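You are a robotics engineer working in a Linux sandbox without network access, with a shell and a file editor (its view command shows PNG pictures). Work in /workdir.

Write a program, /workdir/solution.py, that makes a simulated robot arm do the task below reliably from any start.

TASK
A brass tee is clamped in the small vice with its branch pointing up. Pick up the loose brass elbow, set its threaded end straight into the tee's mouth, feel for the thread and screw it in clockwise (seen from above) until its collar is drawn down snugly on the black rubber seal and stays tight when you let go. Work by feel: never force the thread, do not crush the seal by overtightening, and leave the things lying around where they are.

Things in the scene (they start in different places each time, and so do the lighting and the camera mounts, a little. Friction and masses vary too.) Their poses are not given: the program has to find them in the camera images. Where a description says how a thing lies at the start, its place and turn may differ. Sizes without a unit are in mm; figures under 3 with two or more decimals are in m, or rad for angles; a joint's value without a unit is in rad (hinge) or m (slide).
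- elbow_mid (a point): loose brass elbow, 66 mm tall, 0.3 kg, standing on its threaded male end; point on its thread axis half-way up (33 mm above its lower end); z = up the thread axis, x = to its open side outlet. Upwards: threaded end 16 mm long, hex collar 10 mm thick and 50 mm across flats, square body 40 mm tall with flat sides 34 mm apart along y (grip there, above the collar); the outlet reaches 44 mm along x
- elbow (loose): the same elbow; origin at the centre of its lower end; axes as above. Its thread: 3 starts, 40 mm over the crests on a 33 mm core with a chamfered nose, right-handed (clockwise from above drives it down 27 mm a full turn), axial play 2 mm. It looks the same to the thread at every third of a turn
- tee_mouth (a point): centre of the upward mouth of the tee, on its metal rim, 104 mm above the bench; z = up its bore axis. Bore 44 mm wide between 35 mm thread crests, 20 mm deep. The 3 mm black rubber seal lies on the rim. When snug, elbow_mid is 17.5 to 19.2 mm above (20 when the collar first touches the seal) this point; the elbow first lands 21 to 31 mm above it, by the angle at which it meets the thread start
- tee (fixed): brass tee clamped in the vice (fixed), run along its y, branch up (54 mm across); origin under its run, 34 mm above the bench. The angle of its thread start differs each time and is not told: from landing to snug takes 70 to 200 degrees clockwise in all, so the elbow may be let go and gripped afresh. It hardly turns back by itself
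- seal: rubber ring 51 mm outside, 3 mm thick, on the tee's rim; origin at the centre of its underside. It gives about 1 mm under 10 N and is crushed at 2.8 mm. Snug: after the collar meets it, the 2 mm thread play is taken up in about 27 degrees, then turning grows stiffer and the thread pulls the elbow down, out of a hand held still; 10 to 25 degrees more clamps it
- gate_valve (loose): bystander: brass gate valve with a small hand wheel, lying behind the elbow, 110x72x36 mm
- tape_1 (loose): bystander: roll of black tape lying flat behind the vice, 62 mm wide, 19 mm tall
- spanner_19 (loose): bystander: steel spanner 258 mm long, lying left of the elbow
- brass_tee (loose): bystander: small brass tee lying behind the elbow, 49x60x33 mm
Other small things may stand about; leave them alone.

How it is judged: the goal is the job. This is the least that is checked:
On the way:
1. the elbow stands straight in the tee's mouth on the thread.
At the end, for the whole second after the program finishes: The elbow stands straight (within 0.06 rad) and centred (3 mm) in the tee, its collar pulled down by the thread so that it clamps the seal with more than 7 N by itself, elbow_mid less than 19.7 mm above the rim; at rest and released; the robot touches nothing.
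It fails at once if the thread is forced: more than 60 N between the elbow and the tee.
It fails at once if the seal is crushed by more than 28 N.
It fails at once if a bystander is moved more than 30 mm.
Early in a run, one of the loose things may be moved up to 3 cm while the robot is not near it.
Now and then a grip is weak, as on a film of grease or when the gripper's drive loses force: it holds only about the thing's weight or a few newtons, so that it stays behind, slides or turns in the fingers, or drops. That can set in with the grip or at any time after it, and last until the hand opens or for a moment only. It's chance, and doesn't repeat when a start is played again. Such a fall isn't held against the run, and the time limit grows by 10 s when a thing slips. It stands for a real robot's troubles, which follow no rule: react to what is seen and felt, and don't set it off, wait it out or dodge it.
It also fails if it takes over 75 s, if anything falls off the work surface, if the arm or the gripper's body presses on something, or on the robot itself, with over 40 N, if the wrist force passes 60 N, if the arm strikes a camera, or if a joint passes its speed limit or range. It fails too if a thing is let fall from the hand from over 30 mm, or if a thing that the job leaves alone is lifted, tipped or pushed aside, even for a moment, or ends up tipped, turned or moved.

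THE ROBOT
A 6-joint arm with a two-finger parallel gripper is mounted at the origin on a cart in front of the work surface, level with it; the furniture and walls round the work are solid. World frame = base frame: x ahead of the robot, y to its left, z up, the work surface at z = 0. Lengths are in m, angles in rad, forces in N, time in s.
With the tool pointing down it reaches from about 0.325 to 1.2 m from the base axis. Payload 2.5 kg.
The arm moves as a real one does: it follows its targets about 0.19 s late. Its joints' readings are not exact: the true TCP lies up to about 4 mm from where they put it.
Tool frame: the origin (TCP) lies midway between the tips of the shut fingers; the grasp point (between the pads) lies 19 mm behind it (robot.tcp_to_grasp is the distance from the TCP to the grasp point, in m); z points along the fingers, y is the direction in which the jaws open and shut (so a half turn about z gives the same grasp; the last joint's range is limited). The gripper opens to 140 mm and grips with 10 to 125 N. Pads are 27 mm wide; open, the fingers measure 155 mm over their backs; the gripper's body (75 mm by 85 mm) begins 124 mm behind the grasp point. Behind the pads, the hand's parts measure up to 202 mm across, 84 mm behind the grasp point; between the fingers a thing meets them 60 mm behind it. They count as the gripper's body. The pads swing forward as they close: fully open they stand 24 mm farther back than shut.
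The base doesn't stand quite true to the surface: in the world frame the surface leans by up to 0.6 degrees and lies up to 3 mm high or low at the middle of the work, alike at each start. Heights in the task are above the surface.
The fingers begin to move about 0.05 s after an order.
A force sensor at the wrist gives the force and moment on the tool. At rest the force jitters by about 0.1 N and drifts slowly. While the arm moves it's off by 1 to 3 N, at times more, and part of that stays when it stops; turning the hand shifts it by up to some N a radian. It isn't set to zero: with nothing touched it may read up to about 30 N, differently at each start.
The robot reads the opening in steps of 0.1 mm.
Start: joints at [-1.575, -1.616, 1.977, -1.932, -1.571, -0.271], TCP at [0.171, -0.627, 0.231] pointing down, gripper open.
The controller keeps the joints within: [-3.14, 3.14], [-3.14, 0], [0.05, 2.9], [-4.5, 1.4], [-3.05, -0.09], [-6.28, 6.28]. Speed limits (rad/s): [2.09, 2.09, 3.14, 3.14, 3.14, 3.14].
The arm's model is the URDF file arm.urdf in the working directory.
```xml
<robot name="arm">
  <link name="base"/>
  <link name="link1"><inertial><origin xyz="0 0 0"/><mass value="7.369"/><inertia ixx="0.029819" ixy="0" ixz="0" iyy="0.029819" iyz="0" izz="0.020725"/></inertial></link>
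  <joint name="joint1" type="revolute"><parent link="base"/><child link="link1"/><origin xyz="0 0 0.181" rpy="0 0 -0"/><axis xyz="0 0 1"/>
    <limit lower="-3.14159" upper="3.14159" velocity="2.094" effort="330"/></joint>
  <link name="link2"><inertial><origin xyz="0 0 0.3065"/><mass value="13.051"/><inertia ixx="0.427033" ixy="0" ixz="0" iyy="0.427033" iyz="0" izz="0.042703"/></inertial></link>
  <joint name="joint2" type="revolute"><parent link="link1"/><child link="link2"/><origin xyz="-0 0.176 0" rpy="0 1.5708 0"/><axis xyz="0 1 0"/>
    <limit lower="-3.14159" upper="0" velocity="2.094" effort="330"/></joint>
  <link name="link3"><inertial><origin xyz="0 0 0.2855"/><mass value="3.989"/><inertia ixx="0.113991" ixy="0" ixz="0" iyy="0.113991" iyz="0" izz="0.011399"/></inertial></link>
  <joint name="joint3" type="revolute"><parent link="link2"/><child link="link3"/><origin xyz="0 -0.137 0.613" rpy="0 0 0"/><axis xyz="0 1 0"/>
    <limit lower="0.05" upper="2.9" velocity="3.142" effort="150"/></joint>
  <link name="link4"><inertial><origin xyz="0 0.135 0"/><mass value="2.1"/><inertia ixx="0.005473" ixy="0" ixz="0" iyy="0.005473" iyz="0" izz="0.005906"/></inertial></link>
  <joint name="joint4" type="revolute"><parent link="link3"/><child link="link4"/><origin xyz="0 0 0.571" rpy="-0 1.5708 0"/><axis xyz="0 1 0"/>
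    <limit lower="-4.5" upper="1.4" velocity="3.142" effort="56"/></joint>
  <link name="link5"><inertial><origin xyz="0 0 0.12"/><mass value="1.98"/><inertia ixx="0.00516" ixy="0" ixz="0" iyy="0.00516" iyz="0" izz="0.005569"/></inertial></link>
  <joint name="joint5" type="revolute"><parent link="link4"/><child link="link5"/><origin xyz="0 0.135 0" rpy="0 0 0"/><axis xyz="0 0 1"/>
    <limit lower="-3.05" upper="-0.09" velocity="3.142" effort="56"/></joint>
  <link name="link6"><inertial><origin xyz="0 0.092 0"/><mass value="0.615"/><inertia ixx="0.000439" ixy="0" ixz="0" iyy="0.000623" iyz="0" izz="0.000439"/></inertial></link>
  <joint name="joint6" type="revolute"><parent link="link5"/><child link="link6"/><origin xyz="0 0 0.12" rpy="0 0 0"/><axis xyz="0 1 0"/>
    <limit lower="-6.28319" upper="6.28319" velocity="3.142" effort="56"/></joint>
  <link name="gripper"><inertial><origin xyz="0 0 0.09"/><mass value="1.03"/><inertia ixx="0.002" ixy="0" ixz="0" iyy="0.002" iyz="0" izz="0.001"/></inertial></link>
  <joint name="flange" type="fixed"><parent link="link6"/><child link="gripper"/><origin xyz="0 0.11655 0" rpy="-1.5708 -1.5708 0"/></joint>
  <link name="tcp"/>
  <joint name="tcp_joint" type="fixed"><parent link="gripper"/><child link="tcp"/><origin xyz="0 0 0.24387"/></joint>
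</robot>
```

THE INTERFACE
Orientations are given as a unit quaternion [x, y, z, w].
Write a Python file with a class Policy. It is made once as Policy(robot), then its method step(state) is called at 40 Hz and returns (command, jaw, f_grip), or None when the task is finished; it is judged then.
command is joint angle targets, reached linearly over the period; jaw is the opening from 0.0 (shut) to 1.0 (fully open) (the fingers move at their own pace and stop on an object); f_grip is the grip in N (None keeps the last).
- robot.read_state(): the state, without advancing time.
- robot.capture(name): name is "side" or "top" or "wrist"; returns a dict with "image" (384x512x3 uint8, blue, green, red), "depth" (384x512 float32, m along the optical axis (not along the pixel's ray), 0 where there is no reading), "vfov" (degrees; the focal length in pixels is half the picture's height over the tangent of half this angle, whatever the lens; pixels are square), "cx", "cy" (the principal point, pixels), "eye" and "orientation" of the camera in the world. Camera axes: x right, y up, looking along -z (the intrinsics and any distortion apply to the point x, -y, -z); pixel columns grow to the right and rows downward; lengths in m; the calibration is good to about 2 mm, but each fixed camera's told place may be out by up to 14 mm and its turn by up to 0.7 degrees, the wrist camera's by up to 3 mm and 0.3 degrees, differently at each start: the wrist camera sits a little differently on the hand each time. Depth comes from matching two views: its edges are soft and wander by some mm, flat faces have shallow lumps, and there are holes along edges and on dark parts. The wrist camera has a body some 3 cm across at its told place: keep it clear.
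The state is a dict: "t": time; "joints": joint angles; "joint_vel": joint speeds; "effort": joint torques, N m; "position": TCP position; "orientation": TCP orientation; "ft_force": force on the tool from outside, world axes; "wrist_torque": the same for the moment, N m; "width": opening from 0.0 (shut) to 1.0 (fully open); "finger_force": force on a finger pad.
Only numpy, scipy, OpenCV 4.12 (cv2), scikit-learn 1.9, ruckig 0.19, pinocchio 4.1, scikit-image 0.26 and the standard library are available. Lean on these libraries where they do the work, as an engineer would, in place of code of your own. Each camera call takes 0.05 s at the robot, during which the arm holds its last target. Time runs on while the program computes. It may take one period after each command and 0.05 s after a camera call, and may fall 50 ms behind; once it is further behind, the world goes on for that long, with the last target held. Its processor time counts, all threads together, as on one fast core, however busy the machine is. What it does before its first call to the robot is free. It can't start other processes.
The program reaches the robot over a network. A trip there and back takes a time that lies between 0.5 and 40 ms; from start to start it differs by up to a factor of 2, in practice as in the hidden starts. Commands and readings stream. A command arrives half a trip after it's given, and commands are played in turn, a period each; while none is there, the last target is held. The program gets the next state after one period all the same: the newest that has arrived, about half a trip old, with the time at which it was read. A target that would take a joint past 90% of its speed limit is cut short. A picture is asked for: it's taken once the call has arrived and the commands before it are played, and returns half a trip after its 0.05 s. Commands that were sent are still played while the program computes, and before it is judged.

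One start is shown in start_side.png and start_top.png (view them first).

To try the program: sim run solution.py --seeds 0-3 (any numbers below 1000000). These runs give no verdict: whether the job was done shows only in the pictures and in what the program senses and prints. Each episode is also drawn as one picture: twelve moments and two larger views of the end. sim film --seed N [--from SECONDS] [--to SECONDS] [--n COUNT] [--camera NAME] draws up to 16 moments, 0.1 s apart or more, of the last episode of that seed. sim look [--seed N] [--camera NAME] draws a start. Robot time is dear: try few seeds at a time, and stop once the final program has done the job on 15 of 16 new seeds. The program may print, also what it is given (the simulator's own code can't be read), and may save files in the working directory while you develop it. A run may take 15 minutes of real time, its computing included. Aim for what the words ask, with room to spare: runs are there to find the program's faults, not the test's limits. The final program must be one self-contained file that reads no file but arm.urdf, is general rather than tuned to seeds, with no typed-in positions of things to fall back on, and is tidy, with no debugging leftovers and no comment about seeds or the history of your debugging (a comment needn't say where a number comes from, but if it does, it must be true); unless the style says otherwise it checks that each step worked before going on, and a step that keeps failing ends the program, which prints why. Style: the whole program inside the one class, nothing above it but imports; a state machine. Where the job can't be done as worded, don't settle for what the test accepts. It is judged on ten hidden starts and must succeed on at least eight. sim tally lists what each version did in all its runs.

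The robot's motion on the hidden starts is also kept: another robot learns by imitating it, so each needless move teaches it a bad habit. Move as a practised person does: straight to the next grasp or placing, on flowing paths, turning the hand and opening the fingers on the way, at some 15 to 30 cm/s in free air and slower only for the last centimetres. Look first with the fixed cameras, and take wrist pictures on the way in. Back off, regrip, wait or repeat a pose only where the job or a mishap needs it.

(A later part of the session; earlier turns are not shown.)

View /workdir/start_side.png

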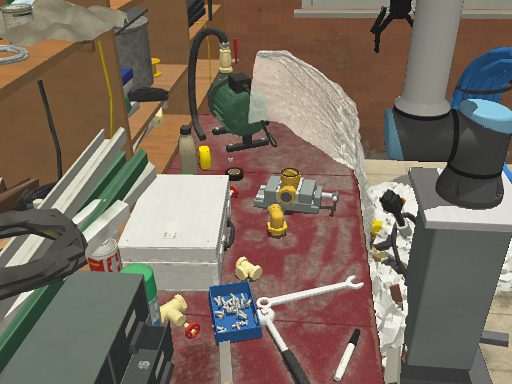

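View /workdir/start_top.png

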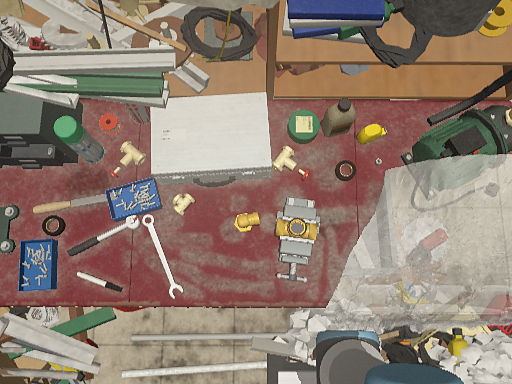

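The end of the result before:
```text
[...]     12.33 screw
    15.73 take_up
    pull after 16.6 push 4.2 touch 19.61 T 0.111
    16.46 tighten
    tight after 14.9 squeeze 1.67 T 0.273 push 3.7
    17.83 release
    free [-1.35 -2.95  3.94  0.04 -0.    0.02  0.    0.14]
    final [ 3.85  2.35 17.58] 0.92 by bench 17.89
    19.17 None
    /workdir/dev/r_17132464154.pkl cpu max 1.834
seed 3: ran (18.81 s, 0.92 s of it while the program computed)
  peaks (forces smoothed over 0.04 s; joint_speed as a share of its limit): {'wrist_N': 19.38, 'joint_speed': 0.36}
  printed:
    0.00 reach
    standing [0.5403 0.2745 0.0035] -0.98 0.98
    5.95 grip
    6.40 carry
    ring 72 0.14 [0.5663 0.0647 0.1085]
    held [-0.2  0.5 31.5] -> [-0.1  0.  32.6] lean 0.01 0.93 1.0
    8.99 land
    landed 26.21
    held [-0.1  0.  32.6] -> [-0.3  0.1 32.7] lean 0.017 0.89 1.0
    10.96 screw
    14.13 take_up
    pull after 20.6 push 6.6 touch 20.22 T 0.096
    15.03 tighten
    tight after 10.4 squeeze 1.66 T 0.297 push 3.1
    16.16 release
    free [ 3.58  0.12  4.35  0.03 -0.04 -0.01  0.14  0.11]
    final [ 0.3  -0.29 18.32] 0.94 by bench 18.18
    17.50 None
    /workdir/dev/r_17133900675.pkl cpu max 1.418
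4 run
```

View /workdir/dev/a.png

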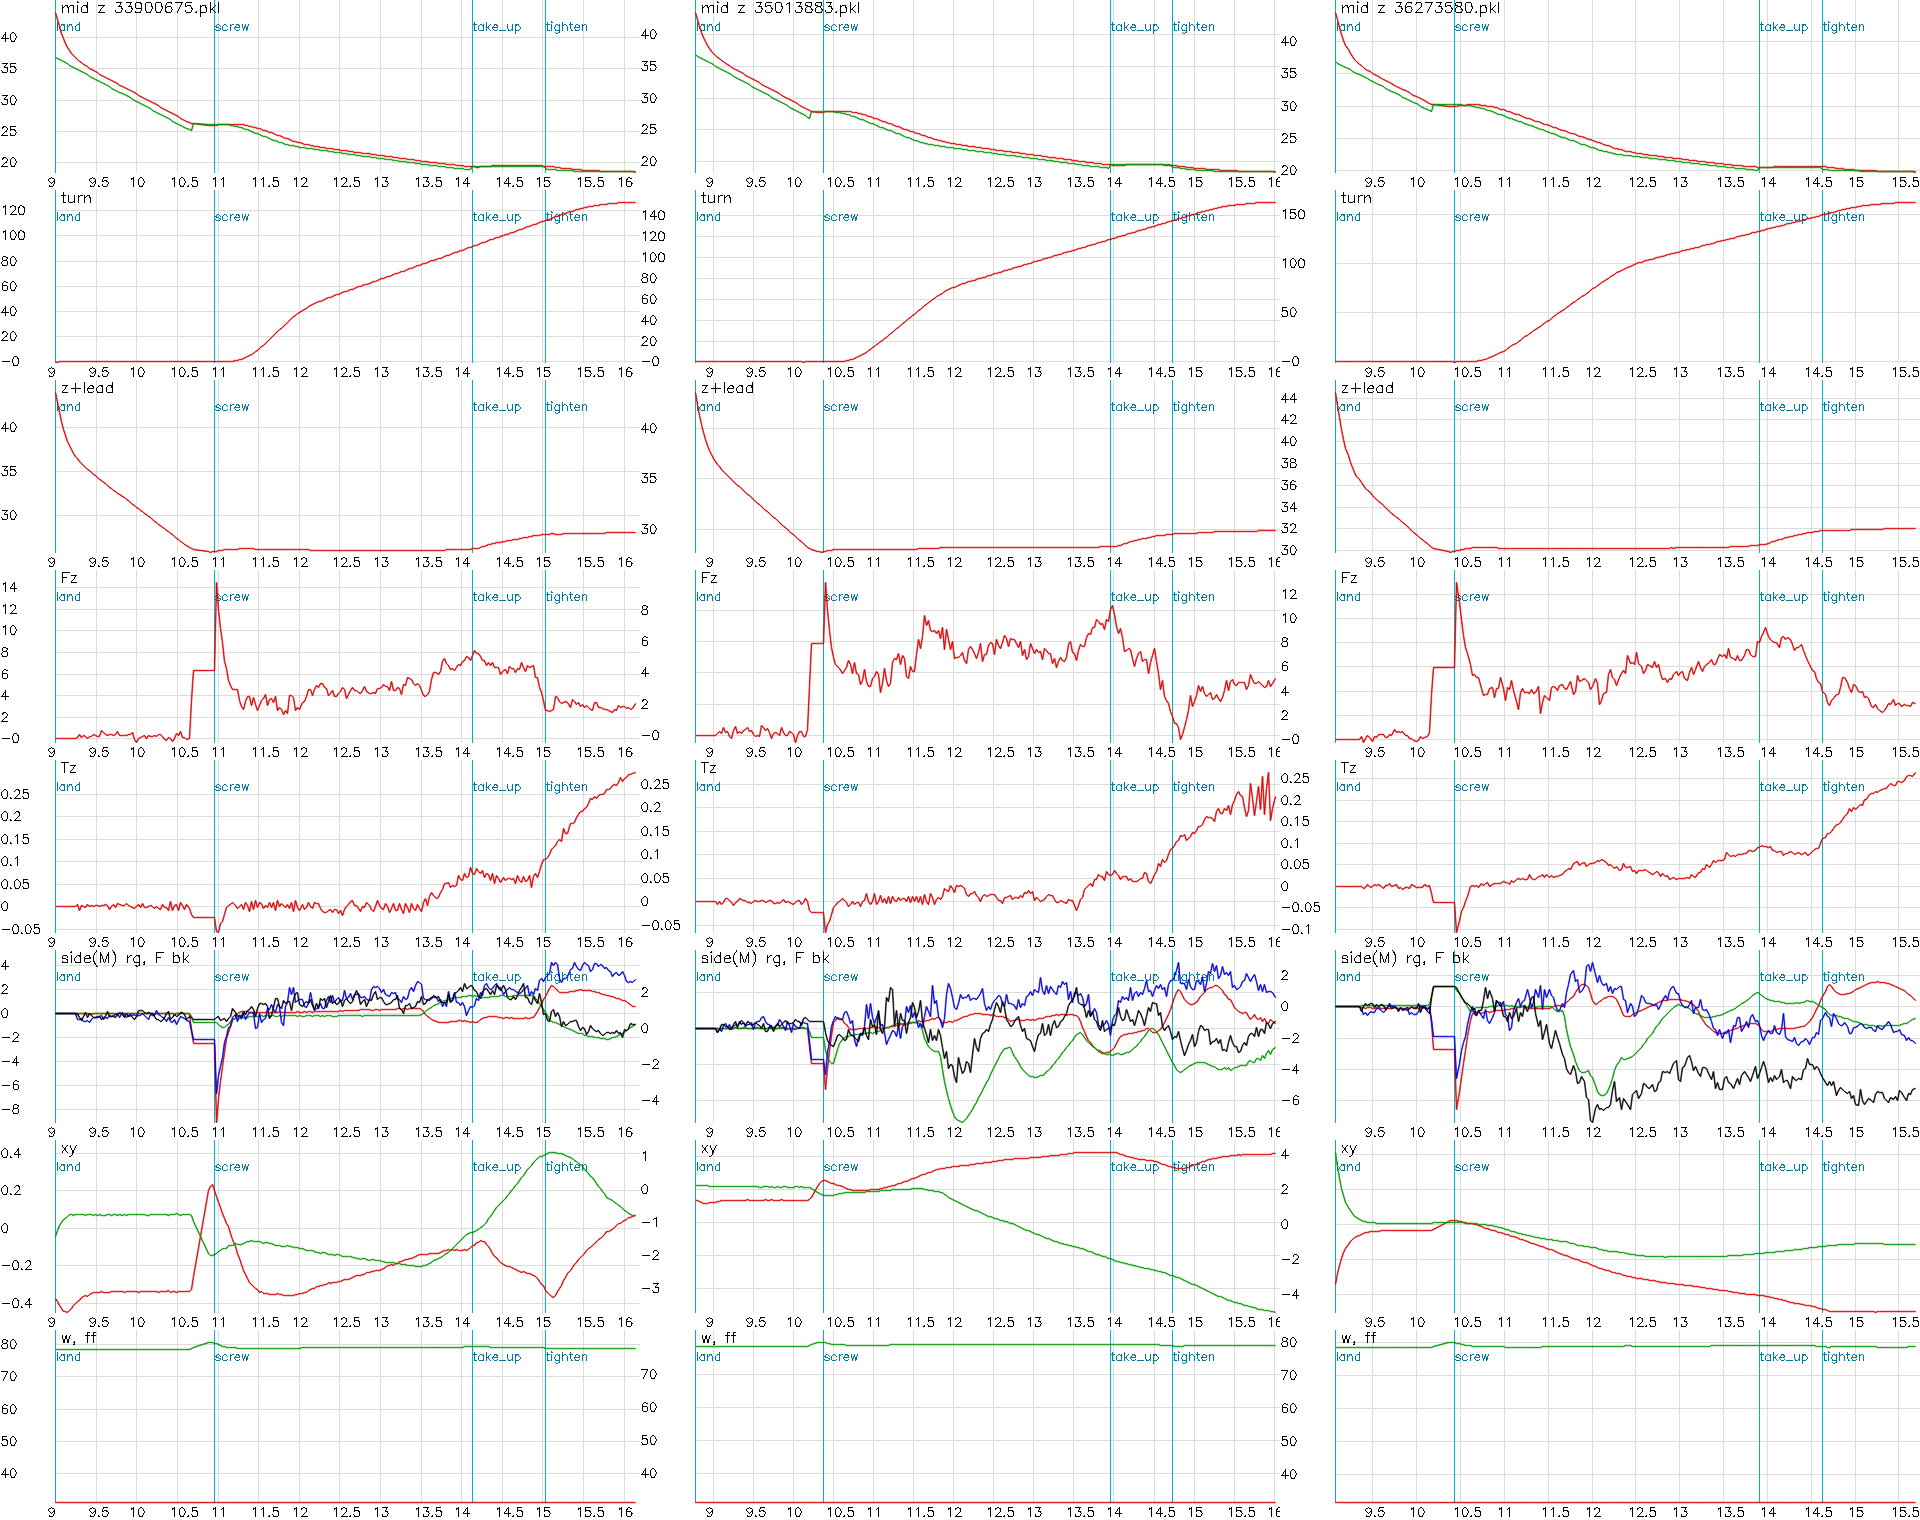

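```bash
cd /workdir/dev; python - <<'E'
import pickle,glob
for fn in sorted(glob.glob('r_*.pkl')):
    d=pickle.load(open(fn,'rb')); print([(round(l['t'],2),l['state'],round(l['cpu'],3)) for l in d['log'] if l['cpu']>.025])
L=d['log']
for l in L:
    if l['state']=='grip' or 6.3<l['t']<6.5: print(round(l['t'],2),round(l['width']*140,1),round(l['finger_force'],1),l['ft_force'].round(1),((l['pose'][:3]-l['position'])*1e3).round(1))
for l in L:
    if l['state']=='release': print(round(l['t'],2),round(l['width']*140,1),l['ft_force'].round(1),end=' | ')
E
```

```text
[(0.0, 'reach', 1.834), (5.22, 'reach', 0.825), (9.43, 'carry', 0.282), (12.18, 'land', 0.042), (19.06, 'release', 0.122)]
[(0.0, 'reach', 1.418), (4.52, 'reach', 0.624), (8.0, 'carry', 0.201), (10.69, 'land', 0.434), (17.38, 'release', 0.031)]
[(0.0, 'reach', 0.063), (4.04, 'reach', 0.658), (7.77, 'carry', 0.109), (10.22, 'land', 0.088), (17.26, 'release', 0.034)]
[(0.0, 'reach', 0.128), (4.44, 'reach', 0.648), (8.28, 'carry', 0.028), (10.19, 'land', 0.334), (16.93, 'release', 0.034)]
5.85 66.0 0.0 [-3.4 -4.5 -2.4] [ 0.2  0.  -1.3]
5.88 66.0 0.0 [-3.6 -4.8 -2.3] [ 0.2  0.  -1. ]
5.9 66.0 0.0 [-3.6 -4.4 -2.2] [ 0.1  0.  -0.7]
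5.92 63.6 0.0 [-3.7 -4.3 -2.6] [ 0.1  0.  -0.6]
5.95 58.1 0.0 [-3.8 -4.4 -2.5] [ 0.1  0.  -0.4]
5.97 52.0 0.0 [-3.8 -4.5 -2.3] [ 0.1  0.  -0.3]
6.0 45.7 0.0 [-4.  -4.8 -2. ] [ 0.1  0.  -0.3]
6.03 39.4 0.0 [-3.6 -4.6 -2.4] [ 0.   0.  -0.2]
6.05 33.5 11.9 [-6.4 -2.1 10.5] [ 0.1 -0.1 -0.2]
6.08 31.6 78.7 [ 1.5 -2.3  0.5] [-0.4 -0.2 -0.6]
6.1 31.6 79.3 [-2.9 -3.9  1.9] [-0.5 -0.2 -0.6]
6.12 31.6 79.4 [-2.8 -4.1  3.4] [-0.5 -0.2 -0.6]
6.15 31.6 79.4 [-3.2 -4.2  3.9] [-0.5 -0.2 -0.6]
6.17 31.6 79.4 [-3.5 -4.3  4.1] [-0.5 -0.2 -0.6]
6.2 31.6 79.4 [-3.4 -4.2  4.4] [-0.5 -0.2 -0.6]
6.22 31.6 79.4 [-3.3 -4.2  4.4] [-0.5 -0.2 -0.6]
6.25 31.6 79.4 [-3.5 -4.3  4.5] [-0.5 -0.2 -0.6]
6.28 31.6 79.4 [-3.5 -4.4  4.7] [-0.5 -0.3 -0.6]
6.33 31.6 79.4 [-3.4 -4.4  4.5] [-0.5 -0.3 -0.5]
6.35 31.6 79.4 [-3.5 -4.6  4.3] [-0.5 -0.3 -0.3]
6.38 31.6 79.4 [-3.7 -4.3  4.6] [-0.5 -0.3 -0.1]
6.4 31.6 79.4 [-3.6 -4.5  4.5] [-0.5 -0.3  0.4]
6.42 31.6 79.4 [-3.2 -4.2  4.2] [-0.5 -0.2  1.1]
6.45 31.6 79.4 [-3.1 -4.3  2.9] [-0.5 -0.2  2.1]
6.47 31.6 79.3 [-2.4 -3.9  1.1] [-0.5 -0.2  3.4]
15.71 31.6 [-3.1  0.2 -3.2] | 15.73 31.6 [-2.8  0.4 -3.2] | 15.76 31.6 [-2.7  0.1 -3.4] | 15.78 34.0 [ -1.2   2.7 -12.8] | 15.81 39.6 [-1.9  1.4 -2.2] | 15.83 45.6 [-1.9  0.9 -2.2] | 15.86 51.9 [-2.2  1.1 -2.1] | 15.88 55.3 [-2.1  1.  -2.1] | 15.91 55.9 [-2.   1.3 -2.3] | 15.93 56.0 [-2.1  1.1 -2.2] | 15.96 56.0 [-2.2  1.  -2.1] | 15.98 56.0 [-2.1  1.  -2.3] | 16.01 56.0 [-2.1  0.8 -2.3] | 16.03 56.0 [-2.5  0.9 -2.5] | 16.06 56.0 [-2.2  0.6 -3. ] | 16.08 56.0 [-2.2  0.5 -3. ] | 16.11 56.0 [-2.6  0.3 -3. ] | 16.13 56.0 [-2.8  0.8 -3.2] | 16.16 56.0 [-2.2  1.7 -2.8] | 16.18 56.0 [-2.8  1.7 -2.9] | 16.21 56.0 [-2.7  1.2 -3.5] | 16.23 56.0 [-2.2  1.7 -3.4] | 16.26 56.0 [-1.7  1.6 -2.9] | 16.28 56.0 [-1.9  1.5 -3.6] | 16.31 56.0 [-1.6  2.2 -2.9] | 16.33 56.0 [-1.8  1.1 -2.2] | 16.36 56.0 [-2.4  1.5 -2.9] | 16.38 56.0 [-1.5  1.3 -2.5] | 16.41 56.0 [-1.6  1.2 -3.4] | 16.43 56.0 [-1.8  1.4 -2.4] | 16.46 56.0 [-2.1  1.3 -3.3] |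 16.48 56.0 [-3.   0.7 -2.8] | 16.51 56.0 [-3.2  0.2 -3.4] | 16.53 56.0 [-2.9  1.2 -2.8] | 16.56 56.0 [-2.   0.8 -3.5] | 16.58 56.0 [-2.5  1.  -2.6] | 16.61 56.0 [-1.3  0.4 -2.2] | 16.63 56.0 [-1.8  1.2 -1.9] | 16.66 56.0 [-2.5  0.3 -1.5] | 16.68 56.0 [-1.6  1.  -0.6] | 16.71 56.0 [-2.1  1.1 -1.8] | 16.73 56.0 [-1.7  2.  -1.6] | 16.76 56.0 [-2.2  1.2 -1.1] | 16.78 56.0 [-2.1  1.4 -1.9] | 16.81 56.0 [-2.1  1.4 -1.8] | 16.83 56.0 [-1.6  1.4 -2.7] | 16.86 56.0 [-1.6  1.1 -2.4] | 16.88 56.0 [-1.8  1.  -1.9] | 16.91 56.0 [-1.6  0.9 -2.2] | 16.93 56.0 [-1.6  1.1 -1.8] | 17.02 56.0 [-2.1  1.1 -2.1] |
```

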